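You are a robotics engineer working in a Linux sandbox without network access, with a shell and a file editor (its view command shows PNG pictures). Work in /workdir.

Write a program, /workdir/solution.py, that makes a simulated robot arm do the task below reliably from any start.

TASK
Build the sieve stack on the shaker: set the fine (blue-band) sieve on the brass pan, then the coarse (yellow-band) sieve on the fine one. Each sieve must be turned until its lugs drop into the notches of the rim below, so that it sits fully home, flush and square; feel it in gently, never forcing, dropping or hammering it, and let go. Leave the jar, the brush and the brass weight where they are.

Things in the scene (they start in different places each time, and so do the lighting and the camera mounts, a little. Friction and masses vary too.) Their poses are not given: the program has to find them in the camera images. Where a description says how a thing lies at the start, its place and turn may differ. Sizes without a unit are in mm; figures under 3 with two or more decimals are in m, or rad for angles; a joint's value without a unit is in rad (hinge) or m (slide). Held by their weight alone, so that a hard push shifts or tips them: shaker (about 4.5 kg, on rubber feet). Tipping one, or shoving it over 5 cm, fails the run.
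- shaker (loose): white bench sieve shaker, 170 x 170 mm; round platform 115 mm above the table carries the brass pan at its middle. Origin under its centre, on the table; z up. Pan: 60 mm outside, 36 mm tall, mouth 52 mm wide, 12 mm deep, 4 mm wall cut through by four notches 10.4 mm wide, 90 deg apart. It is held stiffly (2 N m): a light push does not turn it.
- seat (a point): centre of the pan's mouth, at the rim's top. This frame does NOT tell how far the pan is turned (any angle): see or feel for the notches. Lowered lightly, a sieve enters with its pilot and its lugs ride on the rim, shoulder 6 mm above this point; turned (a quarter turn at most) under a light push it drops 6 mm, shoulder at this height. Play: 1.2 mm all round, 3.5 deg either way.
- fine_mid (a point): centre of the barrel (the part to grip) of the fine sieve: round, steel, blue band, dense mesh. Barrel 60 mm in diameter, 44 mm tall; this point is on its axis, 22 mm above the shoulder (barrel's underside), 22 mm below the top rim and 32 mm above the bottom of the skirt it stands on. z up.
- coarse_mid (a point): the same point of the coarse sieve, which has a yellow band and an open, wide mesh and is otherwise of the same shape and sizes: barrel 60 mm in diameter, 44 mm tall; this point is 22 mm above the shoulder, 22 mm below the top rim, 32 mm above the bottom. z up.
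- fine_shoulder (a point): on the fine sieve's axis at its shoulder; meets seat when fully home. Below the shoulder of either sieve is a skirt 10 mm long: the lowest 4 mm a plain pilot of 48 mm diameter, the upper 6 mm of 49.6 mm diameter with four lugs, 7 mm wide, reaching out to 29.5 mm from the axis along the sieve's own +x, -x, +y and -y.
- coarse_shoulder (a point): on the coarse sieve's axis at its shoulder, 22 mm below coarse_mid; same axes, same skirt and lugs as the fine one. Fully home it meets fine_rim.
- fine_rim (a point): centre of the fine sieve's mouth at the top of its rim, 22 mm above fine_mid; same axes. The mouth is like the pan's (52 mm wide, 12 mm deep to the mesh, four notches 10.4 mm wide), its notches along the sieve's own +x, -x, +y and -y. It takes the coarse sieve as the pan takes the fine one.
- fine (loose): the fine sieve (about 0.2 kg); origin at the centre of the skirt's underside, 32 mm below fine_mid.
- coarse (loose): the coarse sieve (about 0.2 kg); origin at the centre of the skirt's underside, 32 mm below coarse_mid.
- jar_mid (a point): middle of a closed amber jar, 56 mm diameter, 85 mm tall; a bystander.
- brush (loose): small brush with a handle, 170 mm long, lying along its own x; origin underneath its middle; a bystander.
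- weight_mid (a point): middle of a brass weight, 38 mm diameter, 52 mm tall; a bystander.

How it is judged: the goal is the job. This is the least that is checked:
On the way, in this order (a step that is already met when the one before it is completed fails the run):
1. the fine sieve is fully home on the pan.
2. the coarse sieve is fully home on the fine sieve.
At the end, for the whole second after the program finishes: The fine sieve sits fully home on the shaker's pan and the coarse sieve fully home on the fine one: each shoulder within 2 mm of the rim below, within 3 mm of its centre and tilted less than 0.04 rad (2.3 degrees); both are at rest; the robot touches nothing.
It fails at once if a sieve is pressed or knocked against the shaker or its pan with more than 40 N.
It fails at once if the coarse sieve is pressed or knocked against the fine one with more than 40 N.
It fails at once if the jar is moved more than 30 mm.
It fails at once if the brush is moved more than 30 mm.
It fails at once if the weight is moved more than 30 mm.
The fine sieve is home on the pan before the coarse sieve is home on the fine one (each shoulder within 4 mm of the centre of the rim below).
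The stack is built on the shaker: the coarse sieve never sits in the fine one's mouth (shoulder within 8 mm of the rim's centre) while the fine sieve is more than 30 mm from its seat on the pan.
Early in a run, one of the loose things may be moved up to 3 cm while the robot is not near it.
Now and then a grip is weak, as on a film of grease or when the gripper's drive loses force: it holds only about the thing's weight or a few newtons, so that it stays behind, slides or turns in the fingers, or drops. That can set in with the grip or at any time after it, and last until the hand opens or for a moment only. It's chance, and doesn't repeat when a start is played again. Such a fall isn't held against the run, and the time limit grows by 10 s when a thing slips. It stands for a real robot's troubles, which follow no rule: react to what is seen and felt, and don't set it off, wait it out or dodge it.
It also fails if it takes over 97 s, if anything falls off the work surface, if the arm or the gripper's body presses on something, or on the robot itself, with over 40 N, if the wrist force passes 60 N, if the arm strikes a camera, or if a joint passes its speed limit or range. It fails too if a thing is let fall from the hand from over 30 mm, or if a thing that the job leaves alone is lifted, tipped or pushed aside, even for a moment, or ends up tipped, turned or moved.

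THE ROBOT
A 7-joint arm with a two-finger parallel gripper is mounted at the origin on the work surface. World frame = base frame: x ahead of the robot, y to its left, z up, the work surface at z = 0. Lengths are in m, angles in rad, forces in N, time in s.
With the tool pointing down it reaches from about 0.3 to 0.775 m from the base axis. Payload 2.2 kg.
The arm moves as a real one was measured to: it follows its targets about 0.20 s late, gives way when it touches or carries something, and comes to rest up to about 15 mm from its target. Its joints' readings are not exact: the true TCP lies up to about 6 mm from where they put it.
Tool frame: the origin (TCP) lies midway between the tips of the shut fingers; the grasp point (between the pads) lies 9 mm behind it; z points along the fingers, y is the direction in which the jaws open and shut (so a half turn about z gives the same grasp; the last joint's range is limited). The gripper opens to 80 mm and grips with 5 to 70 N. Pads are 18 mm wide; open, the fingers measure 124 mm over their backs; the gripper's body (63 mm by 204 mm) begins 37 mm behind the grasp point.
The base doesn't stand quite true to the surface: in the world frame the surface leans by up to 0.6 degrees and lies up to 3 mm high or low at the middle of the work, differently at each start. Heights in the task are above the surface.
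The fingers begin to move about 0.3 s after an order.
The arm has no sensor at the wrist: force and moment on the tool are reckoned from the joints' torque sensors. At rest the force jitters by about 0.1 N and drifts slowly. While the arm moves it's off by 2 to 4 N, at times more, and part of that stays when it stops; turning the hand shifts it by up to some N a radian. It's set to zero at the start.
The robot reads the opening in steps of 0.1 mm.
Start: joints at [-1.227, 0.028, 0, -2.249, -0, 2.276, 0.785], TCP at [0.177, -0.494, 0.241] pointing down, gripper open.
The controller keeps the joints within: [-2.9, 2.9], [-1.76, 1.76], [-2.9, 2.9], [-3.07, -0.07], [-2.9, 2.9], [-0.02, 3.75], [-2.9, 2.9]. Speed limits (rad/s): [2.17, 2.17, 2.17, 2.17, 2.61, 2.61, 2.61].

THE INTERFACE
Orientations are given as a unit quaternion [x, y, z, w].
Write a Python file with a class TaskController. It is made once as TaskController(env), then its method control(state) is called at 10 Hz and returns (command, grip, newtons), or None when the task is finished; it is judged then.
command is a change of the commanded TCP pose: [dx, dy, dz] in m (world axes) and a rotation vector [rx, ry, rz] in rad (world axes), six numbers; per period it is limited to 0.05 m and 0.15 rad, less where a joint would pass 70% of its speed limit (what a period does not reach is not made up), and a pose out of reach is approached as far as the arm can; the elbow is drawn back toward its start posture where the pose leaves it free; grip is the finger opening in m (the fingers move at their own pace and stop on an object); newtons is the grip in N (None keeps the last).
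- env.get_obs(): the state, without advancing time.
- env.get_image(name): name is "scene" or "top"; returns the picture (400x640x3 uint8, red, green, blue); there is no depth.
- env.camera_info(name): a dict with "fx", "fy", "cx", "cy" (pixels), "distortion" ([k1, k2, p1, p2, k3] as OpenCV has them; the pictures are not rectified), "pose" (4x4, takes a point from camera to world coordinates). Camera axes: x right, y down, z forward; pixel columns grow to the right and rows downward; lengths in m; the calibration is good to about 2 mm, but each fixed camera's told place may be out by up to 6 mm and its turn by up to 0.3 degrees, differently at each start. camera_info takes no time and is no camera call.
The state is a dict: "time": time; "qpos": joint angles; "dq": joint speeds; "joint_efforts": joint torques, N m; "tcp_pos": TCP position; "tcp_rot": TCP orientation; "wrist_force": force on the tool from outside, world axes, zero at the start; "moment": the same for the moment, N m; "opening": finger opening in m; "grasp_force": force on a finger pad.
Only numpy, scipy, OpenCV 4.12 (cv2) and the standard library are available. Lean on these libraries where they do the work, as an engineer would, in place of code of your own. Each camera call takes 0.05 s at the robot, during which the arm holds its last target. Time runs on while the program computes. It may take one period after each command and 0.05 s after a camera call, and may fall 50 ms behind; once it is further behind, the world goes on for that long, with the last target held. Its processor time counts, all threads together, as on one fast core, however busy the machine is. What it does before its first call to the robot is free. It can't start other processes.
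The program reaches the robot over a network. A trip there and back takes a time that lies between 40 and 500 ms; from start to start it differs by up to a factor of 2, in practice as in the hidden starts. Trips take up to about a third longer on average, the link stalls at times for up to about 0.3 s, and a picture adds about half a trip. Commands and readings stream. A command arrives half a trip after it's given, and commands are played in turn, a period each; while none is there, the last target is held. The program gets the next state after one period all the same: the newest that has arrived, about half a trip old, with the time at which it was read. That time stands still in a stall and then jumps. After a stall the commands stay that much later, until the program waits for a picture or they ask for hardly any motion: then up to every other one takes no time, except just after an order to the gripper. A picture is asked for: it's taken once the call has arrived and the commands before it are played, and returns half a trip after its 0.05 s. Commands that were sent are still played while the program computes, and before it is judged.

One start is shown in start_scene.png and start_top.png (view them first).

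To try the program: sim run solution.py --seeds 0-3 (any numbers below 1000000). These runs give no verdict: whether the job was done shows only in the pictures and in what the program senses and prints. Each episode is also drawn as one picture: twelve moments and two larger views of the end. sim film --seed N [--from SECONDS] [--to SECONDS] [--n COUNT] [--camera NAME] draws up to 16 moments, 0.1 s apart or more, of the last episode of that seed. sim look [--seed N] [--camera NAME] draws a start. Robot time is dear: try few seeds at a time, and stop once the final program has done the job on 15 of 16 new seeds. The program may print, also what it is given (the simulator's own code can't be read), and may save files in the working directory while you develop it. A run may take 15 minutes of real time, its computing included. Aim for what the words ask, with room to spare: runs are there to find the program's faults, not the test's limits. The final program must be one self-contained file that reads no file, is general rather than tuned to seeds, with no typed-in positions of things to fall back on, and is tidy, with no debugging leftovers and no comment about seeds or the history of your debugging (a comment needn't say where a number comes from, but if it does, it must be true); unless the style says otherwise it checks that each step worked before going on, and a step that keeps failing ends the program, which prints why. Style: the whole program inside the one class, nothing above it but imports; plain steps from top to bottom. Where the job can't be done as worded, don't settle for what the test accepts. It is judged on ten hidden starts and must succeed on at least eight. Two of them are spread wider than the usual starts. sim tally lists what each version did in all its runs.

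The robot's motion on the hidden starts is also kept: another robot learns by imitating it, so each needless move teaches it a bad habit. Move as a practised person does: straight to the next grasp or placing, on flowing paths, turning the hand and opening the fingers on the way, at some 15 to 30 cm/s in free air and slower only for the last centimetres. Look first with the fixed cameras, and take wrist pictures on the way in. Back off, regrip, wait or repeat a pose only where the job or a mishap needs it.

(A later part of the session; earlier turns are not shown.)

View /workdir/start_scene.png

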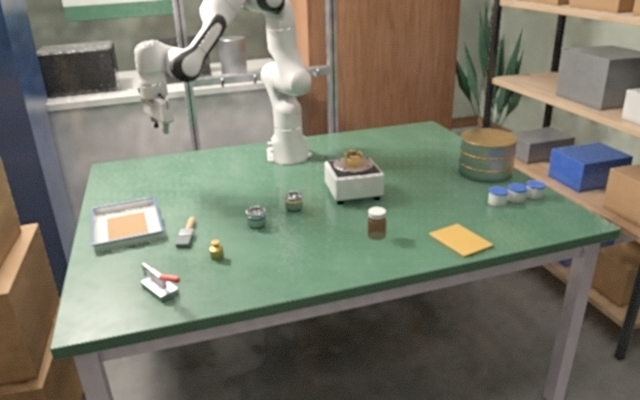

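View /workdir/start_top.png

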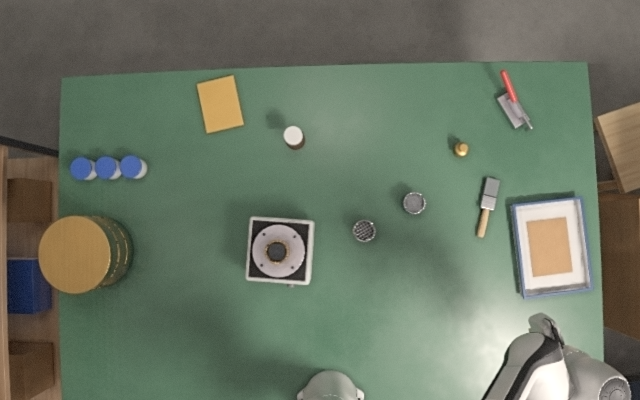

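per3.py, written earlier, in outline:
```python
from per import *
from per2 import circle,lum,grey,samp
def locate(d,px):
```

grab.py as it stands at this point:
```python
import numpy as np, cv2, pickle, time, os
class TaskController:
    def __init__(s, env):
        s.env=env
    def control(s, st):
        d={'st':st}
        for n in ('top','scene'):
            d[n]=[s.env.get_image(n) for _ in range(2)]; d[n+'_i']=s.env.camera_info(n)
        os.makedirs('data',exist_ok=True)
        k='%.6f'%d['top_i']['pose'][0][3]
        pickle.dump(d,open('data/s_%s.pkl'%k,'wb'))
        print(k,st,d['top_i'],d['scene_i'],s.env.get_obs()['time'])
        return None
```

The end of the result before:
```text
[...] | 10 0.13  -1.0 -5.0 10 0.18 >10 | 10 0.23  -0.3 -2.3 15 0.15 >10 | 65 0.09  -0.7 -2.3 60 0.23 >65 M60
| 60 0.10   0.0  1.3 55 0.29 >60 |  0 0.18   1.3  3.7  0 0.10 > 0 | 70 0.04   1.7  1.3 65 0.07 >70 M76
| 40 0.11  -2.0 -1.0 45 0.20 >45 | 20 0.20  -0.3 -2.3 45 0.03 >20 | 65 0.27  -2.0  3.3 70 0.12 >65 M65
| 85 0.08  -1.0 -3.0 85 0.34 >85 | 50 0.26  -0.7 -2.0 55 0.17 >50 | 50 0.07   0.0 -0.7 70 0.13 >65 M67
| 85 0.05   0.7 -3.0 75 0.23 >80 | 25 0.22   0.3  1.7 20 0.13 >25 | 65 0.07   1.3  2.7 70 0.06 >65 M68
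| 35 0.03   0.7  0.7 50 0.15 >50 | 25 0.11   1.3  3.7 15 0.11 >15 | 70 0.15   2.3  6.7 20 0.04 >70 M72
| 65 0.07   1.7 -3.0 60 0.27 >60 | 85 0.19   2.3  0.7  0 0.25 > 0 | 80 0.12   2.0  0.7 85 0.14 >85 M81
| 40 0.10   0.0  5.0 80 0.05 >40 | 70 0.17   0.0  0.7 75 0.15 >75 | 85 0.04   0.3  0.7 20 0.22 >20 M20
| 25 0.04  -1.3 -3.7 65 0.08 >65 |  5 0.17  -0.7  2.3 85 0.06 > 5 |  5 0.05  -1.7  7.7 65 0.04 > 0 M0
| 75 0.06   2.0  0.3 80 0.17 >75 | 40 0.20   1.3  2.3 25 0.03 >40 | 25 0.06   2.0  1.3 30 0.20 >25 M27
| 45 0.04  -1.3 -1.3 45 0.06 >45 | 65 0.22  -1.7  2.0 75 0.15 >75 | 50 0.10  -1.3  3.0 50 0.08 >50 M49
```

```bash
cd /workdir; cat > per4.py <<'E'
from per3 import *
def plane(c,img,ctr,half,res=.002):
    X,Y=np.meshgrid(np.arange(-half[0],half[0],res),np.arange(-half[1],half[1],res),indexing='ij');P=ctr+np.dstack([X,Y,0*X]);return P,samp(c,img,P)
def rings(v,R,res=.002):
    l=np.log(np.maximum(v,0)+20);l=cv2.transform(l,np.array([[.33,.33,.33],[2,-2,0],[1,1,-2]]))
    gx,gy=cv2.Sobel(l,-1,1,0,scale=1/8),cv2.Sobel(l,-1,0,1,scale=1/8)
    w=(gx*gx+gy*gy).sum(2)+.06**2
    n=int(R/res)+4;y,x=np.mgrid[-n:n+1,-n:n+1];k=np.exp(-.5*(np.hypot(x,y)-R/res)**2);k/=k.sum();a=2*np.arctan2(y,x)
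    return cv2.filter2D((gx*gx-gy*gy).sum(2)/w,-1,k*np.cos(a))+cv2.filter2D(2*(gx*gy).sum(2)/w,-1,k*np.sin(a))
def peaks(s,P,th):
    i=np.argwhere((s==cv2.dilate(s,np.ones((25,25))))&(s>th));return sorted([(s[a,b],P[a,b]) for a,b in i],key=lambda x:-x[0])
if __name__=='__main__':
  np.set_printoptions(precision=3,suppress=True)
  T=[]
  for d,px in zip(D,PX):
    c=d['top_i'];im=d['top'][0];L=locate(d,px);t=time.time()
    P,v=plane(c,im,np.array([.52,0,.115]),(.33,.6));print('plat',[(round(float(s),2),p[:2]) for s,p in peaks(rings(v,.068),P,.3)[:2]])
    P,v=plane(c,im,np.array([.52,0,.054]),(.33,.6))
    for s,p in peaks(rings(v,.031),P,.3):
        m=v[np.linalg.norm(P-p,axis=2)<.018];print('   ',round(float(s),2),p[:2],[n for n,q in zip('PFC',L) if np.hypot(*(q-p)[:2])<.04],m.mean(0).round(),round(float(m.std(0).mean()),1))
    for top,h in zip(L,(.036,.046,.046)):
        c=d['scene_i'];ctr=proj(c,top-[0,0,.015]);p=cv2.resize(cv2.getRectSubPix(d['scene'][0],(37,37),tuple(ctr)),(222,222),interpolation=cv2.INTER_CUBIC)
        g=p.mean(2,keepdims=True);p=np.clip(g+(p-g)*2,0,255).astype(np.uint8)
        a=np.linspace(0,6.28,40)
        for dz in(0,h):
            for q in (proj(c,top+np.c_[.03*np.cos(a),.03*np.sin(a),0*a-dz])-ctr+18.5)*6: cv2.circle(p,tuple(q.astype(int).tolist()),1,(255,0,0),-1)
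        T.append(p)
  cv2.imwrite('pics/z0.png',np.vstack([np.hstack(T[i:i+6]) for i in range(0,36,6)])[...,::-1])
E
OMP_NUM_THREADS=1 python3 per4.py
```

View /workdir/pics/z0.png

```text
plat [(0.85, array([0.45 , 0.256]))]
    0.81 [0.654 0.554] [] [101. 133. 214.] 1.5
    0.64 [0.736 0.046] [] [224. 221. 206.] 6.6
    0.61 [0.454 0.28 ] ['P'] [119. 119. 118.] 6.1
    0.59 [ 0.514 -0.11 ] ['F'] [149. 147. 147.] 6.2
    0.57 [ 0.426 -0.168] ['C'] [122. 119. 116.] 16.8
    0.32 [ 0.638 -0.392] [] [159. 143. 103.] 30.3
    0.3 [0.772 0.312] [] [233. 204. 116.] 1.3
plat [(0.84, array([0.514, 0.19 ]))]
    0.78 [0.666 0.55 ] [] [108. 131. 205.] 1.5
    0.69 [0.722 0.058] [] [228. 221. 213.] 3.2
    0.65 [ 0.648 -0.042] ['C'] [105. 101.  99.] 16.0
    0.63 [0.522 0.208] ['P'] [107. 103. 102.] 4.7
    0.63 [ 0.552 -0.17 ] ['F'] [149. 148. 146.] 7.1
    0.36 [ 0.68  -0.414] [] [159. 140.  95.] 32.5
    0.3 [0.794 0.256] [] [228. 196. 114.] 1.2
    0.3 [0.784 0.306] [] [228. 195. 113.] 1.2
plat [(0.85, array([0.44, 0.22])), (0.3, array([ 0.414, -0.6  ]))]
    0.69 [0.66  0.542] [] [135. 148. 204.] 2.3
    0.64 [0.436 0.236] ['P'] [89. 87. 86.] 3.8
    0.63 [ 0.548 -0.146] ['C'] [106. 101. 100.] 20.9
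    0.61 [ 0.564 -0.278] ['F'] [136. 133. 132.] 11.6
    0.55 [0.766 0.1  ] [] [231. 226. 213.] 3.5
    0.38 [ 0.684 -0.422] [] [132. 118.  81.] 32.3
    0.31 [ 0.774 -0.546] [] [144. 140. 138.] 22.1
    0.3 [ 0.296 -0.592] [] [181. 173. 164.] 8.4
plat [(0.86, array([0.548, 0.322]))]
    0.75 [0.66  0.546] [] [ 97. 116. 181.] 1.5
    0.64 [0.756 0.05 ] [] [202. 197. 192.] 2.9
    0.63 [ 0.602 -0.248] ['C'] [68. 65. 65.] 8.4
    0.63 [0.554 0.34 ] ['P'] [107. 102.  98.] 13.2
    0.61 [ 0.384 -0.256] ['F'] [111. 108. 110.] 6.4
    0.37 [ 0.718 -0.434] [] [124. 113.  75.] 28.6
    0.3 [ 0.574 -0.424] [] [120. 120. 121.] 5.7
    0.3 [0.788 0.254] [] [205. 179. 103.] 1.5
    0.3 [0.778 0.302] [] [205. 179. 103.] 1.3
plat [(0.86, array([0.504, 0.252])), (0.3, array([ 0.406, -0.6  ]))]
    0.81 [0.66  0.544] [] [ 94. 121. 192.] 1.5
    0.65 [0.728 0.018] [] [221. 212. 204.] 5.6
    0.6 [ 0.472 -0.194] ['F'] [149. 146. 147.] 4.1
    0.6 [ 0.624 -0.078] ['C'] [89. 84. 84.] 10.9
    0.59 [0.512 0.28 ] ['P'] [90. 88. 83.] 5.6
    0.37 [ 0.706 -0.412] [] [140. 124.  83.] 35.6
    0.3 [0.652 0.598] [] [115. 132. 176.] 26.0
plat [(0.85, array([0.6 , 0.16]))]
    0.67 [0.76  0.046] [] [216. 208. 202.] 4.0
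    0.66 [0.612 0.17 ] ['P'] [87. 84. 85.] 5.7
    0.65 [0.666 0.55 ] [] [189. 189. 222.] 2.2
    0.63 [ 0.464 -0.254] ['C'] [96. 92. 91.] 27.4
    0.61 [ 0.686 -0.102] ['F'] [130. 129. 128.] 6.8
    0.38 [ 0.702 -0.364] [] [161. 136.  93.] 30.8
    0.37 [0.654 0.51 ] [] [109. 113. 114.] 27.3
plat [(0.85, array([0.602, 0.168])), (0.32, array([ 0.414, -0.6  ]))]
    0.79 [0.662 0.542] [] [ 80.  98. 157.] 1.8
    0.66 [0.742 0.042] [] [219. 213. 198.] 3.7
    0.66 [0.616 0.186] ['P'] [72. 70. 68.] 4.3
    0.64 [ 0.596 -0.262] ['C'] [111. 108. 108.] 13.8
    0.53 [ 0.37  -0.256] ['F'] [103. 101. 101.] 3.3
    0.37 [ 0.694 -0.366] [] [130. 119.  81.] 35.6
    0.33 [ 0.574 -0.448] [] [161. 161. 163.] 7.4
    0.3 [0.78 0.3 ] [] [212. 181. 104.] 1.0
plat [(0.85, array([0.586, 0.19 ])), (0.32, array([ 0.412, -0.6  ]))]
    0.8 [0.656 0.544] [] [103. 131. 217.] 1.7
    0.64 [ 0.372 -0.22 ] ['C'] [97. 94. 92.] 12.2
    0.63 [0.59  0.202] ['P'] [105.  99.  97.] 13.1
    0.62 [ 0.568 -0.356] ['F'] [147. 146. 146.] 10.7
    0.57 [0.72  0.082] [] [244. 236. 232.] 5.7
    0.36 [ 0.692 -0.406] [] [147. 133.  92.] 40.6
plat [(0.85, array([0.478, 0.274]))]
    0.81 [0.656 0.544] [] [ 81. 104. 170.] 1.7
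    0.6 [0.78  0.092] [] [214. 206. 197.] 3.7
    0.6 [0.478 0.304] ['P'] [77. 75. 73.] 4.0
    0.56 [ 0.462 -0.158] ['C'] [88. 86. 84.] 10.0
    0.52 [ 0.57  -0.312] ['F'] [113. 111. 109.] 4.4
    0.34 [ 0.354 -0.6  ] [] [157. 128.  97.] 2.3
    0.32 [ 0.666 -0.438] [] [106.  99.  70.] 23.7
    0.3 [0.776 0.302] [] [215. 177. 107.] 1.4
plat [(0.84, array([0.486, 0.11 ]))]
    0.76 [0.666 0.546] [] [111. 128. 190.] 1.8
    0.67 [0.742 0.078] [] [219. 207. 198.] 3.2
    0.63 [ 0.628 -0.13 ] ['F'] [140. 137. 136.] 7.3
    0.63 [ 0.396 -0.212] ['C'] [116. 113. 109.] 27.1
    0.6 [0.488 0.116] ['P'] [94. 89. 89.] 6.0
    0.35 [ 0.692 -0.372] [] [146. 130.  90.] 32.3
    0.31 [0.784 0.304] [] [228. 184. 107.] 1.3
    0.3 [0.796 0.256] [] [227. 183. 106.] 1.1
plat [(0.82, array([0.492, 0.15 ])), (0.3, array([ 0.4, -0.6]))]
    0.79 [0.662 0.546] [] [ 86. 111. 176.] 1.5
    0.64 [0.496 0.164] ['P'] [95. 95. 92.] 4.0
    0.63 [0.776 0.072] [] [204. 197. 191.] 4.5
    0.6 [ 0.382 -0.244] ['F'] [124. 124. 123.] 5.2
    0.58 [ 0.588 -0.162] ['C'] [94. 93. 92.] 15.2
    0.34 [ 0.57  -0.416] [] [124. 121. 125.] 2.9
    0.34 [ 0.696 -0.374] [] [150. 132.  92.] 31.3
    0.3 [0.78  0.302] [] [206. 178. 103.] 1.0
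plat [(0.86, array([0.582, 0.136]))]
    0.83 [0.652 0.542] [] [106. 139. 225.] 1.7
    0.66 [ 0.388 -0.192] ['F'] [186. 186. 182.] 7.1
    0.65 [ 0.544 -0.184] ['C'] [119. 115. 111.] 13.3
    0.61 [0.596 0.154] ['P'] [94. 88. 86.] 6.4
    0.6 [0.75  0.082] [] [249. 241. 226.] 3.7
    0.36 [ 0.668 -0.382] [] [166. 147.  99.] 42.5
    0.32 [0.644 0.598] [] [125. 147. 205.] 23.4
    0.3 [0.778 0.254] [] [239. 195. 114.] 2.1
    0.3 [0.768 0.304] [] [237. 194. 113.] 1.1
```

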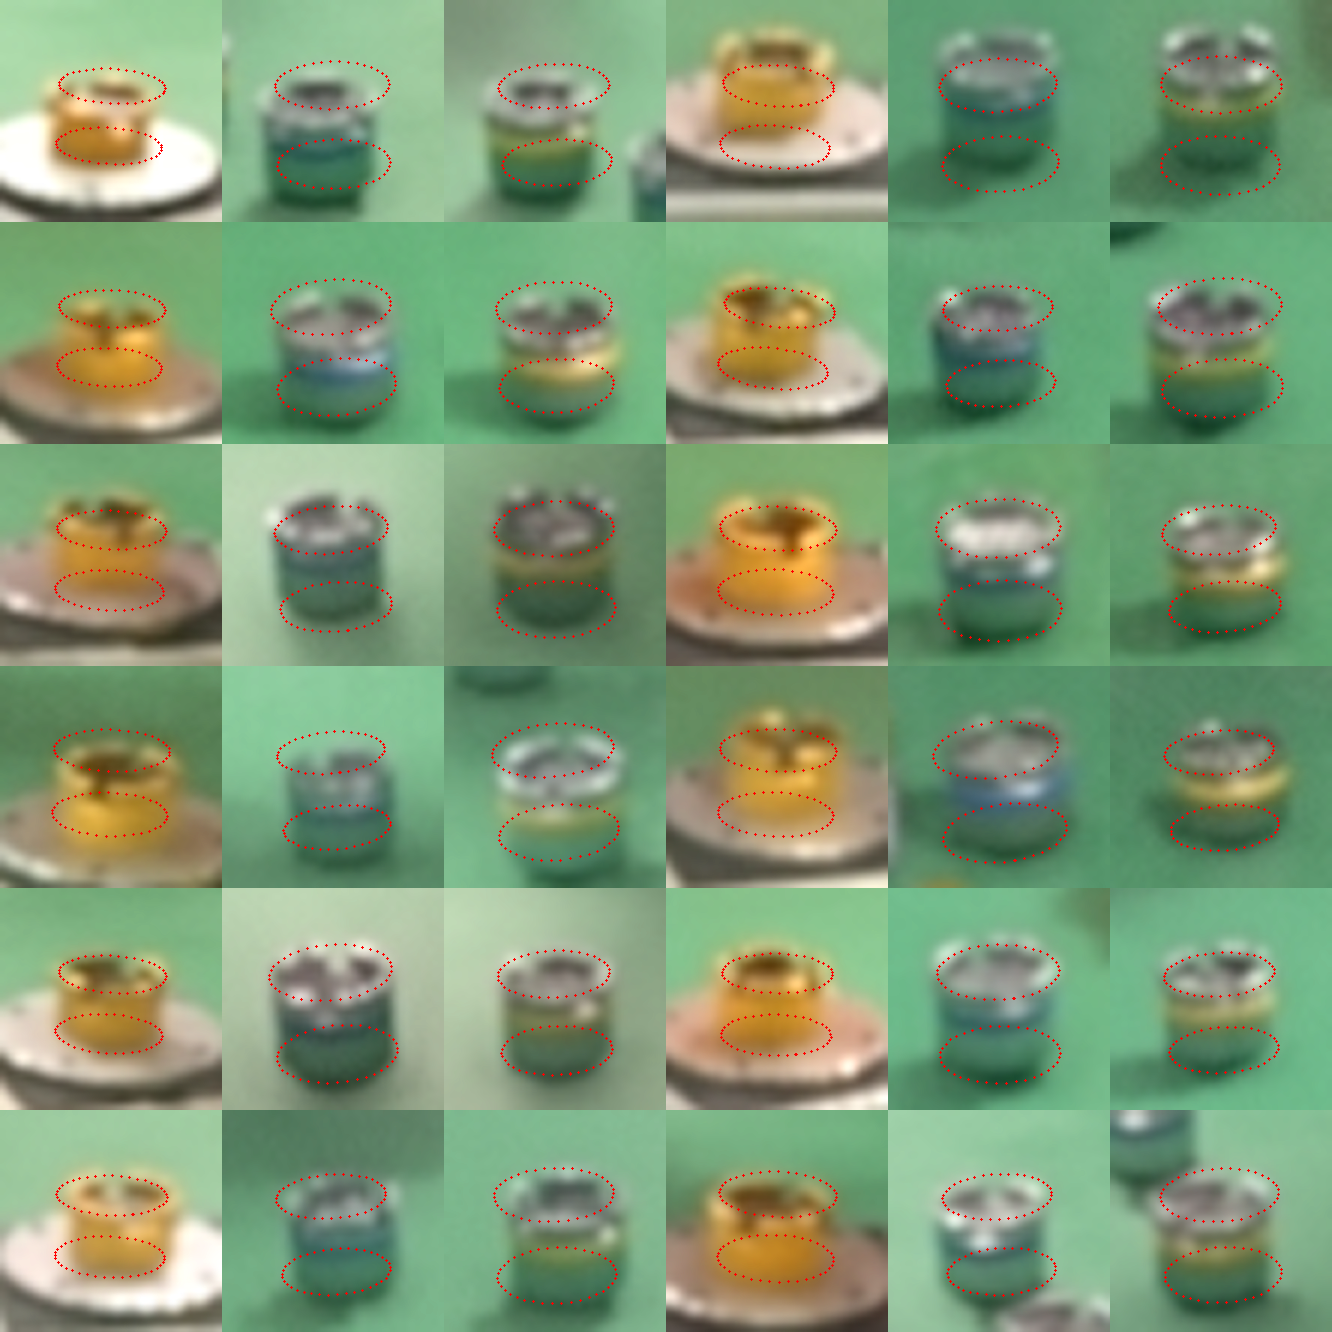

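```bash
cd /workdir; cat > solution.py <<'E'
from collections import deque

import cv2
import numpy as np
from scipy.interpolate import BSpline
from scipy.optimize import least_squares
from scipy.spatial.transform import Rotation


class TaskController:
    UP = np.array([0.0, 0.0, 1.0])
    SIEVE_TOP = 0.054
    BARREL = 0.044
    SKIRT = 0.010
    PLATFORM_TOP = 0.115
    PLATFORM_RADIUS = 0.068
    PAN_TOP = 0.151
    CAP_HEIGHT = 0.290
    CAP_RADIUS = 0.033
    GRIP_HEIGHT = 0.025
    GRIP_FORCE = 22.0
    OPEN = 0.08
    PUSH = 0.007

    def __init__(self, env):
        self.env = env
        self.cameras = {name: env.camera_info(name) for name in ("top", "scene")}
        self.state = env.get_obs()
        self.states = deque(maxlen=100)
        self.goal, self.yaw = self.state["tcp_pos"].copy(), self.hand_yaw(self.state)
        self.goals = deque([self.goal.copy()] * 9, maxlen=9)
        self.sent_pos = self.goal.copy()
        self.sent_rot = Rotation.from_quat(self.state["tcp_rot"])
        self.friction = np.zeros(7)
        self.trim = np.zeros(6)
        self.jaws, self.load, self.touching = self.OPEN, 0.0, False
        self.arm_to_view = np.zeros(3)
        self.tag = ""
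        self.steps = self.build_stack()

    def control(self, state):
        self.state = state
        self.states.append(state)
        try:
            next(self.steps)
        except StopIteration:
            return None
        except RuntimeError as why:
            print("Stopped:", why)
            return None
        return self.command(), self.jaws, self.GRIP_FORCE

    # ---- The job ----

    def build_stack(self):
        top, scene = self.picture("top"), self.picture("scene")
        pan = self.find_pan(top)
        shift = self.register_scene(scene, pan)
        notches = self.notch_turn(top, scene, pan, shift, 0.036)
        for name, level in (("fine", 0.0), ("coarse", self.BARREL)):
            self.tag = "go"
            sieve, yaw = self.find_sieve(top, name, pan)
            if name == "fine":
                back = (self.goal - sieve) * [1, 1, 0]
                yield from self.move([sieve + 0.14 * back / np.linalg.norm(back) + 0.08 * self.UP], yaw)
                yield from self.wait(0.2)
                top = self.picture("top")
                self.sight_wrist(top)
                sieve, yaw = self.find_sieve(top, name, pan)
                lugs = self.notch_turn(top, None, sieve, shift, 0.046)
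            else:
                lugs = self.mesh(top, sieve)[1]
            grasp = sieve - self.arm_to_view + (self.GRIP_HEIGHT - self.SIEVE_TOP) * self.UP
            way = [grasp + 0.10 * self.UP, grasp + 0.05 * self.UP, grasp]
            if name == "coarse":
                way = [self.goal + 0.04 * self.UP, self.goal + 0.07 * self.UP, self.goal + 0.06 * self.UP + (grasp - self.goal) * [0.6, 0.6, 0]] + way
            self.tag = "reach"
            yield from self.move(way, yaw, slow=0.05)
            yield from self.settle(0.002)
            self.tag = "close"
            self.jaws = 0.04
            yield
            top = self.picture("top")
            self.sight_wrist(top)
            yield from self.wait(0.5)
            held_yaw = self.hand_yaw(self.state)
            across = np.array([np.cos(held_yaw), np.sin(held_yaw), 0])
            off = (sieve - self.arm_to_view - self.state["tcp_pos"]) @ across
            home = self.state["tcp_pos"][2] + self.PAN_TOP + level - self.SKIRT
            pan = self.find_pan(top)
            self.note(name=name, sieve=sieve, pan=pan, shift=shift, off=off, grasp=self.state, cap0=self.arm_to_view, home=home, lugs=lugs, notches=notches)
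            aligned = self.nearest(held_yaw + notches - lugs, -0.2, np.pi / 2)
            yaw = aligned - 0.25
            self.load = 2.0
            aim = lambda: (pan - self.arm_to_view - off * np.array([np.cos(yaw), np.sin(yaw), 0])) * [1, 1, 0] + home * self.UP
            hover = aim() + 0.024 * self.UP
            self.tag = "carry"
            yield from self.move([self.goal + 0.06 * self.UP, self.goal * [1, 1, 0] + (hover[2]) * self.UP, hover + 0.04 * self.UP, hover], yaw, slow=0.02)
            yield from self.wait(0.2)
            self.tag = "hover"
            top, scene = self.picture("top"), self.picture("scene")
            self.sight_wrist(top)
            self.goal[:2] = aim()[:2]
            self.note(cap1=self.arm_to_view, aim=aim(), aligned=aligned)
            yield from self.settle(0.0015)
            self.tag = "lower"
            for _ in range(20):
                self.touching = self.state["tcp_pos"][2] < home + 0.014
                self.press(home)
                yield
            self.picture("scene")
            self.tag = "stir"
            centre = self.goal[:2].copy()
            for i in range(45):
                self.goal[:2] = centre + min(0.006, 0.001 + i * 0.0002) * np.array([np.cos(i * 0.35), np.sin(i * 0.35)])
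                self.press(home)
                yield
            trace = np.array([s["tcp_pos"][:2] for s in self.states])[-20:]
            self.goal[:2] = (trace.min(0) + trace.max(0)) / 2
            self.note(centre=self.goal.copy(), span=np.ptp(trace, axis=0))
            self.tag = "centre"
            for i in range(10):
                self.press(home)
                yield
            self.picture("scene")
            self.tag = "turn"
            z0 = self.state["tcp_pos"][2]
            for i in range(80):
                self.yaw += 0.022
                self.press(home)
                yield
                if self.state["tcp_pos"][2] < z0 - 0.003 or abs(self.state["moment"][2] - self.states[-6]["moment"][2]) > 0.6:
                    break
            self.note(drop=self.state)
            self.tag = "home"
            for i in range(8):
                self.press(home)
                yield
            self.picture("scene")
            self.note(end=self.state)
            self.yaw = self.hand_yaw(self.state) - 0.03
            notches = lugs + self.yaw - held_yaw
            self.tag = "open"
            self.jaws, self.load = self.OPEN, 0.0
            self.goal = self.state["tcp_pos"].copy()
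            yield from self.wait(0.6)
            self.touching = False
            top, scene = self.picture("top"), self.picture("scene")
        self.tag = "leave"
        yield from self.move([self.goal + 0.07 * self.UP], self.yaw)
        yield from self.wait(0.3)
        self.picture("scene")

    def note(self, **kw):
        pass

    # ---- Moving ----

    def press(self, home):
        wanted = max(self.state["tcp_pos"][2], home - 0.005) - self.PUSH
        self.goal[2] += np.clip(wanted - self.goal[2], -0.002, 0.002)

    def move(self, points, yaw, slow=0.0):
        """Follow one smooth curve guided by the points, creeping over its last `slow` metres."""
        points = np.array([self.goal, *points])
        degree = min(2, len(points) - 1)
        knots = np.r_[np.zeros(degree), np.linspace(0, 1, len(points) - degree + 1), np.ones(degree)]
        path = BSpline(knots, points, degree)(np.linspace(0, 1, 300))
        gone = np.r_[0, np.cumsum(np.linalg.norm(np.diff(path, axis=0), axis=1))]
        left = gone[-1] - gone
        share = np.clip(gone / max(gone[-1] - slow, 0.01), 0, 1)
        yaws = self.yaw + (yaw - self.yaw) * share * share * (3 - 2 * share)
        braking = np.sqrt(0.2 * np.minimum(left, slow) + 1.0 * np.maximum(left - slow, 0))
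        speed = np.clip(np.minimum(np.sqrt(1.2 * gone), braking), 0.01, 0.28)
        times = np.r_[0, np.cumsum(np.maximum(2 * np.diff(gone) / (speed[1:] + speed[:-1]), abs(np.diff(yaws)) / 1.2))]
        for now in np.linspace(0, times[-1], int(times[-1] * 10) + 2)[1:]:
            self.goal = np.array([np.interp(now, times, axis) for axis in path.T])
            self.yaw = np.interp(now, times, yaws)
            yield

    def settle(self, tolerance):
        for _ in range(15):
            if np.linalg.norm((self.state["tcp_pos"] - self.goal) * [1, 1, 0.5]) < tolerance:
                return
            yield

    def wait(self, seconds):
        for _ in range(round(seconds * 10)):
            yield

    def command(self):
        """The step toward the goal, with the arm's sag and joint friction made up for."""
        joints, position = self.state["qpos"], self.state["tcp_pos"]
        upright = Rotation.from_euler("xz", [np.pi, self.yaw])
        error = np.r_[self.goal - position, (upright * Rotation.from_quat(self.state["tcp_rot"]).inv()).as_rotvec()]
        jacobian = self.jacobian(joints)
        inverse = np.linalg.pinv(jacobian)
        elbow_drift = (np.eye(7) - inverse @ jacobian)[:, 2] * -0.4 * joints[2]
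        self.friction = np.clip(0.7 * self.friction + (inverse @ error + elbow_drift) / 0.005, -1, 1)
        torque = self.friction * [0.45, 0.55, 0.45, 0.8, 0.3, 0.4, 0.25] + jacobian[2] * (2.3 + self.load)
        stiffness = np.diag([40, 30, 50, 25, 35, 25, 10]) + jacobian.T @ np.diag([400] * 3 + [15] * 3) @ jacobian

        self.goals.append(self.goal.copy())
        if not self.touching:
            recent = np.array(self.goals)[:-2]
            if np.ptp(recent, axis=0)[:2].max() < 0.02:
                self.trim[:3] += 0.1 * (np.clip(position, recent.min(0), recent.max(0)) - position)
        self.trim[3:5] += 0.06 * error[3:5]
        self.trim = np.clip(self.trim, -0.02, 0.02)

        lead = jacobian @ np.linalg.solve(stiffness, torque) + self.trim
        target, rotation = self.goal + lead[:3], Rotation.from_rotvec(lead[3:]) * upright
        step = np.r_[target - self.sent_pos, (rotation * self.sent_rot.inv()).as_rotvec()]
        self.sent_pos, self.sent_rot = target, rotation
        return step

    def jacobian(self, joints):
        frame, origins, axes = np.eye(4), [], []
        links = zip((0, 0, 0, 0.0825, -0.0825, 0, 0.088), (0.333, 0, 0.316, 0, 0.384, 0, 0), (0, -1, 1, 1, -1, 1, 1))
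        for (a, d, sa), angle in zip(links, joints):
            ca, c, s = 1 - abs(sa), np.cos(angle), np.sin(angle)
            frame = frame @ [[c, -s, 0, a], [s * ca, c * ca, -sa, -d * sa], [s * sa, c * sa, ca, d * ca], [0, 0, 0, 1]]
            origins.append(frame[:3, 3])
            axes.append(frame[:3, 2])
        return np.c_[np.cross(axes, self.state["tcp_pos"] - origins), axes].T

    @staticmethod
    def hand_yaw(state):
        x, y, _ = Rotation.from_quat(state["tcp_rot"]).apply([1, 0, 0])
        return np.arctan2(y, x)

    @staticmethod
    def nearest(angle, wanted, period):
        return angle + period * np.round((wanted - angle) / period)

    # ---- Seeing ----

    def find_pan(self, top):
        found = self.find_rings(top, [0.52, 0, self.PLATFORM_TOP], (0.34, 0.62), self.PLATFORM_RADIUS, 0.45)
        if not found:
            raise RuntimeError("the shaker is not in view")
        centre = self.fit_circle(top, found[0], self.PLATFORM_RADIUS, self.brightness, 0.006)
        return centre + (self.PAN_TOP - self.PLATFORM_TOP) * self.UP

    def find_sieve(self, top, name, pan):
        sieves, tall = [], [(pan, 0.12)]
        for ring in self.find_rings(top, [0.52, 0, self.SIEVE_TOP], (0.34, 0.62), 0.031, 0.42):
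            colour = self.sample("top", top, self.grid(ring, (0.014, 0.014))).mean((0, 1))
            if np.ptp(colour) > 0.15 * colour.max() or np.linalg.norm((ring - pan)[:2]) < 0.1:
                continue
            tall.append((ring, 0.03))
            if (self.mesh(top, ring)[0] > 0.022) == (name == "coarse"):
                sieves.append((colour.mean(), ring))
        if not sieves:
            raise RuntimeError(f"the {name} sieve is not in view")
        ring = min(sieves, key=lambda s: s[0])[1]
        sieve = self.fit_circle(top, ring, 0.031, self.greyness, 0.006 if name == "fine" else 0.012)
        return sieve, self.grasp_yaw(top, sieve, [t for t in tall if t[0] is not ring])

    def grasp_yaw(self, top, sieve, tall):
        points = self.grid(sieve, (0.11, 0.11))
        grey = cv2.GaussianBlur(self.greyness(self.sample("top", top, points)), (0, 0), 1)
        edges = (points - sieve)[np.hypot(*np.gradient(grey)) > 0.025][:, :2]
        edges = edges[np.linalg.norm(edges, axis=1) > 0.047]

        def gap(offsets, yaw, half):
            local = offsets @ [[np.cos(yaw), -np.sin(yaw)], [np.sin(yaw), np.cos(yaw)]]
            return np.linalg.norm(np.maximum(abs(local) - half, 0), axis=-1).min(initial=1.0)

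        def cost(yaw):
            fingers = gap(edges, yaw, (0.012, 0.062))
            body = min(gap((place - sieve)[None, :2], yaw, (0.032, 0.102)) - radius for place, radius in tall)
            return max(0.03 - fingers, 0) + max(0.03 - body, 0) + 0.004 * abs(yaw + 0.4)

        return min(np.arctan2(sieve[1], sieve[0]) + np.linspace(-1.6, 1.6, 65), key=cost)

    def sight_wrist(self, top):
        cap = self.state["tcp_pos"] - Rotation.from_quat(self.state["tcp_rot"]).apply(self.CAP_HEIGHT * self.UP)
        found = self.find_rings(top, cap, (0.06, 0.06), self.CAP_RADIUS, 0.3)
        if not found:
            raise RuntimeError("the wrist is not in view")
        self.arm_to_view = self.fit_circle(top, found[0], self.CAP_RADIUS, lambda c: -self.brightness(c), 0) - cap

    def mesh(self, top, sieve):
        """Contrast and turn of a wire grid of 8 mm pitch inside the sieve."""
        points = self.grid(sieve - 0.012 * self.UP, (0.024, 0.024), 0.001)
        light = self.brightness(self.sample("top", top, points))
        window = np.clip((0.023 - np.linalg.norm((points - sieve)[..., :2], axis=2)) / 0.008, 0, 1)
        spectrum = abs(np.fft.fft2((light / np.average(light, weights=window) - 1) * window, (256, 256))) / window.sum()
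        u, v = np.meshgrid(np.fft.fftfreq(256), np.fft.fftfreq(256), indexing="ij")
        peak = np.argmax(spectrum * (abs(np.hypot(u, v) - 1 / 8) < 0.008))
        return spectrum.flat[peak], np.arctan2(v.flat[peak], u.flat[peak])

    def register_scene(self, scene, pan):
        """Pixel offset between the two cameras, from the platform's near edge and the pan's sides."""
        toward = self.cameras["scene"]["pose"][:3, 3] - pan
        facing = np.arctan2(toward[1], toward[0])
        near = self.spokes(facing + np.linspace(-1.5, 1.5, 40))
        edge = self.project("scene", pan - 0.042 * self.UP + self.PLATFORM_RADIUS * near)
        sides = self.project("scene", (pan + 0.03 * self.spokes(facing + np.array([-1.57, 1.57]))[:, None] - np.linspace(0.004, 0.028, 8)[:, None] * self.UP))
        shifts = np.mgrid[-8:8:0.25, -8:8:0.25].reshape(2, -1).T

        def mean(image, pixels):
            return cv2.remap(image, (pixels.reshape(-1, 2) + shifts[:, None]).astype(np.float32), None, cv2.INTER_LINEAR).mean(1)

        light = np.log(self.brightness(scene) + 10)
        brass = np.log((scene[..., 0] + 10) / (scene[..., 2] + 10))
        inward = np.array([[[1.5, 0]], [[-1.5, 0]]])
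        score = mean(light, edge - [0, 1]) - mean(light, edge + [0, 1]) + mean(brass, sides + inward) - mean(brass, sides - inward)
        return shifts[score.argmax()]

    def notch_turn(self, top, scene, rim, shift, height):
        turns = np.radians(np.arange(0, 90, 5))
        misfit = self.notch_misfit("top", top, rim, np.zeros(2), height, turns)
        if scene is not None:
            misfit += self.notch_misfit("scene", scene, rim, shift, height, turns)
        return np.angle(np.exp((misfit.min() - misfit) / 0.02 + 4j * turns).sum()) / 4

    def notch_misfit(self, camera, image, rim, shift, height, turns):
        size = 37
        corner = self.project(camera, rim - 0.015 * self.UP) - size // 2
        patch = cv2.warpAffine(image, np.c_[np.eye(2), corner + shift], (size, size), flags=cv2.INTER_LANCZOS4 | cv2.WARP_INVERSE_MAP)
        row, column = np.mgrid[:size, :size]
        u, v = self.project(camera, rim) - corner
        around = np.arctan2(row - v, column - u)
        shading = np.dstack([np.ones_like(around)] + [f(k * around) for k in (1, 2, 3) for f in (np.cos, np.sin)])
        faces = [cv2.GaussianBlur(self.draw_cup(camera, rim, height, turn, corner, size), (0, 0), 0.55 if camera == "top" else 0.8) for turn in turns]
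        near = cv2.dilate(np.uint8(np.mean(faces, 0)[..., 0] < 0.5), cv2.getStructuringElement(cv2.MORPH_ELLIPSE, (7, 7))) > 0
        seen = self.opponent(patch)[near]
        seen -= seen.mean(0)
        misfit = []
        for face in faces:
            model = np.dstack([face[..., [k]] * shading[..., :n] for k, n in enumerate((7, 3, 3, 3, 3, 3, 3, 5))])[near]
            colours = np.linalg.solve(model.T @ model + 0.3 * np.eye(model.shape[1]), model.T @ seen)
            misfit.append(np.log(np.sum((seen - model @ colours) ** 2)))
        return np.array(misfit)

    def draw_cup(self, camera, rim, height, turn, corner, size):
        canvas = np.zeros((4 * size, 4 * size), np.uint8)
        full = np.linspace(0, 2 * np.pi, 40)
        arcs = turn + np.arange(4)[:, None] * np.pi / 2 + np.linspace(0.2, np.pi / 2 - 0.2, 9)

        def outline(radius, depth, angles):
            pixels = self.project(camera, rim - depth * self.UP + radius * self.spokes(angles))
            return np.int32(np.round((pixels - corner + 0.375) * 64))

        for face, (radius, low, high) in enumerate(((0.03, height, 0.021), (0.03, 0.021, 0.013), (0.03, 0.013, 0.008), (0.03, 0.008, 0.008), (0.026, 0.008, 0.008), (0.025, 0.011, 0.011)), 1):
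            cv2.fillConvexPoly(canvas, cv2.convexHull(np.r_[outline(radius, low, full), outline(radius, high, full)]), face, shift=4)
        for depth in np.linspace(0.008, 0, 5):
            for inner, outer, face in ((0.026, 0.028, 5), (0.028, 0.03, 3)) if depth else ((0.0263, 0.0297, 7),):
                for wall in np.hstack([outline(inner, depth, arcs), outline(outer, depth, arcs[:, ::-1])]):
                    cv2.fillPoly(canvas, [wall], face, shift=4)
        return np.dstack([cv2.resize(np.float32(canvas == face), (size, size), interpolation=cv2.INTER_AREA) for face in range(8)])

    def find_rings(self, top, centre, half, radius, least):
        """Centres of level circles of this radius in the top picture, clearest first."""
        points = self.grid(centre, half)
        colours = self.opponent(self.sample("top", top, points))
        gx, gy = cv2.Sobel(colours, -1, 1, 0, scale=1 / 8), cv2.Sobel(colours, -1, 0, 1, scale=1 / 8)
        xx, yy, xy = (np.einsum("ijk,ijk->ij", a, b) for a, b in ((gx, gx), (gy, gy), (gx, gy)))
        reach = int(radius / 0.002) + 4
        y, x = np.mgrid[-reach:reach + 1, -reach:reach + 1]
        ring = np.exp(-0.5 * (np.hypot(x, y) - radius / 0.002) ** 2)
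        ring = ring / ring.sum() * np.exp(2j * np.arctan2(y, x))
        energy = xx + yy + 0.06 ** 2
        score = cv2.filter2D((xx - yy) / energy, -1, ring.real) + cv2.filter2D(2 * xy / energy, -1, ring.imag)
        peaks = (score == cv2.dilate(score, np.ones((25, 25)))) & (score > least)
        return list(points[peaks][np.argsort(-score[peaks])])

    def fit_circle(self, top, centre, radius, feature, side):
        spokes = self.spokes(np.radians(np.arange(0, 360, 5)))
        for span in (0.007, 0.004):
            toward = self.cameras["top"]["pose"][:3, 3] - centre
            outline = radius + side * np.maximum(0, spokes @ toward / toward[2])
            steps = np.linspace(-span, span, 33)
            fall = -np.gradient(feature(self.sample("top", top, centre + spokes[:, None] * (outline[:, None] + steps)[..., None])), axis=1)
            weight = np.maximum(fall - 0.6 * fall.max(1, keepdims=True), 0) + 1e-9
            edge = weight @ steps / weight.sum(1)
            fit = least_squares(lambda x: spokes[:, :2] @ x[:2] + x[2] - edge * 1000, np.zeros(3), loss="cauchy", f_scale=0.6)
            centre = centre + fit.x * [0.001, 0.001, 0]
        return centre

    def picture(self, camera):
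        image = self.env.get_image(camera).astype(np.float32)
        self.state = self.env.get_obs()
        return image

    def project(self, camera, points):
        info = self.cameras[camera]
        local = (points - info["pose"][:3, 3]) @ info["pose"][:3, :3]
        ideal = local[..., :2] / local[..., 2:]
        k1, k2, _, _, k3 = info["distortion"]
        bend = np.polyval([k3, k2, k1, 1], ideal[..., :1] ** 2 + ideal[..., 1:] ** 2)
        return ideal * bend * [info["fx"], info["fy"]] + [info["cx"], info["cy"]]

    def sample(self, camera, image, points):
        return cv2.remap(image, np.float32(self.project(camera, points)), None, cv2.INTER_CUBIC, borderMode=cv2.BORDER_REPLICATE)

    @staticmethod
    def grid(centre, half, step=0.002):
        x, y = np.mgrid[-half[0]:half[0] + step / 2:step, -half[1]:half[1] + step / 2:step]
        return np.dstack([x, y, 0 * x]) + centre

    @staticmethod
    def spokes(angles):
        return np.stack([np.cos(angles), np.sin(angles), 0 * angles], -1)

    @staticmethod
    def brightness(colours):
        return colours.mean(-1)

    @staticmethod
    def greyness(colours):
        return colours @ np.float32([0.5, -1, 0.5]) / (colours.mean(-1) + 10)

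    @staticmethod
    def opponent(colours):
        return cv2.transform(np.log(np.maximum(colours, 0) + 20), np.array([[0.33, 0.33, 0.33], [2, -2, 0], [1, 1, -2]]))
E
cat > mkdev.sh <<'E'
#!/bin/bash
# builds dev.py = solution.py + logging subclass
sed 's/^class TaskController:/class Base:/' solution.py > dev.py
cat >> dev.py <<'P'

import pickle
class TaskController(Base):
    def __init__(s, env):
        s.log=[]; s.ims=[]; s.notes=[]; super().__init__(env)
    def where(s):
        if hasattr(s,'tag'): return s.tag
        g=s.steps; n=[]
        while g is not None: n.append(g.gi_code.co_name); g=g.gi_yieldfrom
        return '.'.join(x[:6] for x in n[1:][-2:])
    def note(s, **kw):
        if 'name' in kw: s.notes.append({})
        s.notes[-1].update(kw)
    def picture(s, c):
        im=super().picture(c); import sys
        s.ims.append((getattr(s,'tag',sys._getframe(1).f_code.co_name),c,im.astype(np.uint8),s.state,len(s.log))); return im
    def control(s, st):
        out=None
        try:
            out=super().control(st)
            s.log.append(dict(st,p=s.goal.copy(),R=Rotation.from_euler('xz',[np.pi,s.yaw]).as_quat(),tag=s.where(),sent=s.sent_pos.copy(),sentR=s.sent_rot.as_quat(),trim=s.trim.copy()))
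        finally:
            if out is None:
                k='%.6f'%s.cameras['top']['pose'][0][3]; print('key',k)
                pickle.dump((s.log,s.ims,s.notes,s.cameras),open('data/r_%s.pkl'%k,'wb'))
        return out
P
E
cat > run.sh <<'E'
#!/bin/bash
# run.sh label seeds
./mkdev.sh; [ -n "$3" ] && cat $3 >> dev.py; sim run dev.py --seeds $2 > out.txt; grep -v -e "drawn" -e "printed:" -e " key " out.txt | sed 's/peaks (.*limit)//'
awk '/^seed [0-9]+:/{s=$2; sub(":","",s)} $1=="key"{print s,$2}' out.txt | while read s k; do mv data/r_$k.pkl data/$1_$s.pkl; done
E
chmod +x *.sh; time ./run.sh a 0-3
cat > rep.py <<'E'
import pickle,sys,numpy as np
from solution import TaskController as T
np.set_printoptions(precision=1,suppress=True,linewidth=200)
for f in sys.argv[1:]:
    log,ims,notes,cams=pickle.load(open(f,'rb'))
    for n in notes:
        if 'end' not in n: continue
        print(f,n['name'][0],'off %.1f open %.1f'%(n['off']*1e3,n['grasp']['opening']*1e3),'cap',n['cap0'][:2]*1e3,n['cap1'][:2]*1e3,'ctr-aim',(n['centre']-n['aim'])[:2]*1e3,'span',n['span']*1e3,'end',(n['end']['tcp_pos']-n['aim'])*1e3,'yaw %.1f %.1f'%tuple(np.degrees(T.hand_yaw(n[k])-n['aligned']) for k in('drop','end')),n['shift'])
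E
python3 rep.py data/a_*.pkl; python3 pl.py data/a_0.pkl
```

View /workdir/pics/plot.png

```text
seed 0: ran (57.71 s, 0.33 s of it while the program computed)
  : {'wrist_N': 13.48, 'joint_speed': 0.61}
seed 1: ran (57.6 s, 0.28 s of it while the program computed)
  : {'wrist_N': 9.87, 'joint_speed': 0.46}
seed 2: ran (53.0 s, 0.34 s of it while the program computed)
  : {'wrist_N': 14.25, 'joint_speed': 0.42}
seed 3: ran (59.33 s, 0.33 s of it while the program computed)
  : {'wrist_N': 10.95, 'joint_speed': 0.39}
4 run
data/a_0.pkl f off -1.3 open 59.5 cap [3.5 1.2] [4.7 1.5] ctr-aim [5.8 0.4] span [7.4 9.5] end [ 6.7 -1.1 12.4] yaw 80.0 86.0 [-0.5 -5.8]
data/a_0.pkl c off -1.5 open 59.6 cap [3.7 1.3] [5.1 1.8] ctr-aim [ 3.7 -0.1] span [1.8 2. ] end [ 3.4 -0.8 19.2] yaw 80.9 85.5 [-0.5 -5.8]
data/a_1.pkl f off -1.0 open 59.6 cap [-4.7  8.2] [-4.7  6.5] ctr-aim [ 3.3 -3.5] span [2.9 3.6] end [ 4.5 -4.6  6.7] yaw 82.8 86.3 [-2.   1.5]
data/a_1.pkl c off -0.3 open 59.6 cap [-4.8  8.9] [-4.3  6.1] ctr-aim [4.1 0.9] span [ 5.2 12.1] end [ 4.7 -3.7  6.4] yaw 82.0 86.2 [-2.   1.5]
data/a_2.pkl f off -2.6 open 59.5 cap [5.6 1.1] [5.1 1.7] ctr-aim [3.4 1.2] span [ 5.  11.2] end [ 1.9 -0.3  8.3] yaw 80.4 85.6 [-0.2 -1.8]
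data/a_2.pkl c off -2.8 open 59.5 cap [4.7 0.8] [5.1 2.6] ctr-aim [1.8 0.3] span [2.6 7.6] end [ 2.8 -0.9  8. ] yaw 3.0 6.3 [-0.2 -1.8]
data/a_3.pkl f off -0.4 open 59.6 cap [ 0.9 -2.9] [ 0.1 -2. ] ctr-aim [ 4.7 -1.1] span [4.5 4.3] end [3.  0.6 6.3] yaw 82.7 86.3 [0.2 1.2]
data/a_3.pkl c off -1.7 open 59.6 cap [ 0.  -2.7] [ 0.4 -1.1] ctr-aim [3.1 0.9] span [ 5.4 10.7] end [4.5 1.1 6.1] yaw 82.2 86.2 [0.2 1.2]

real	1m50.154s
user	0m0.079s
sys	0m0.025s
```

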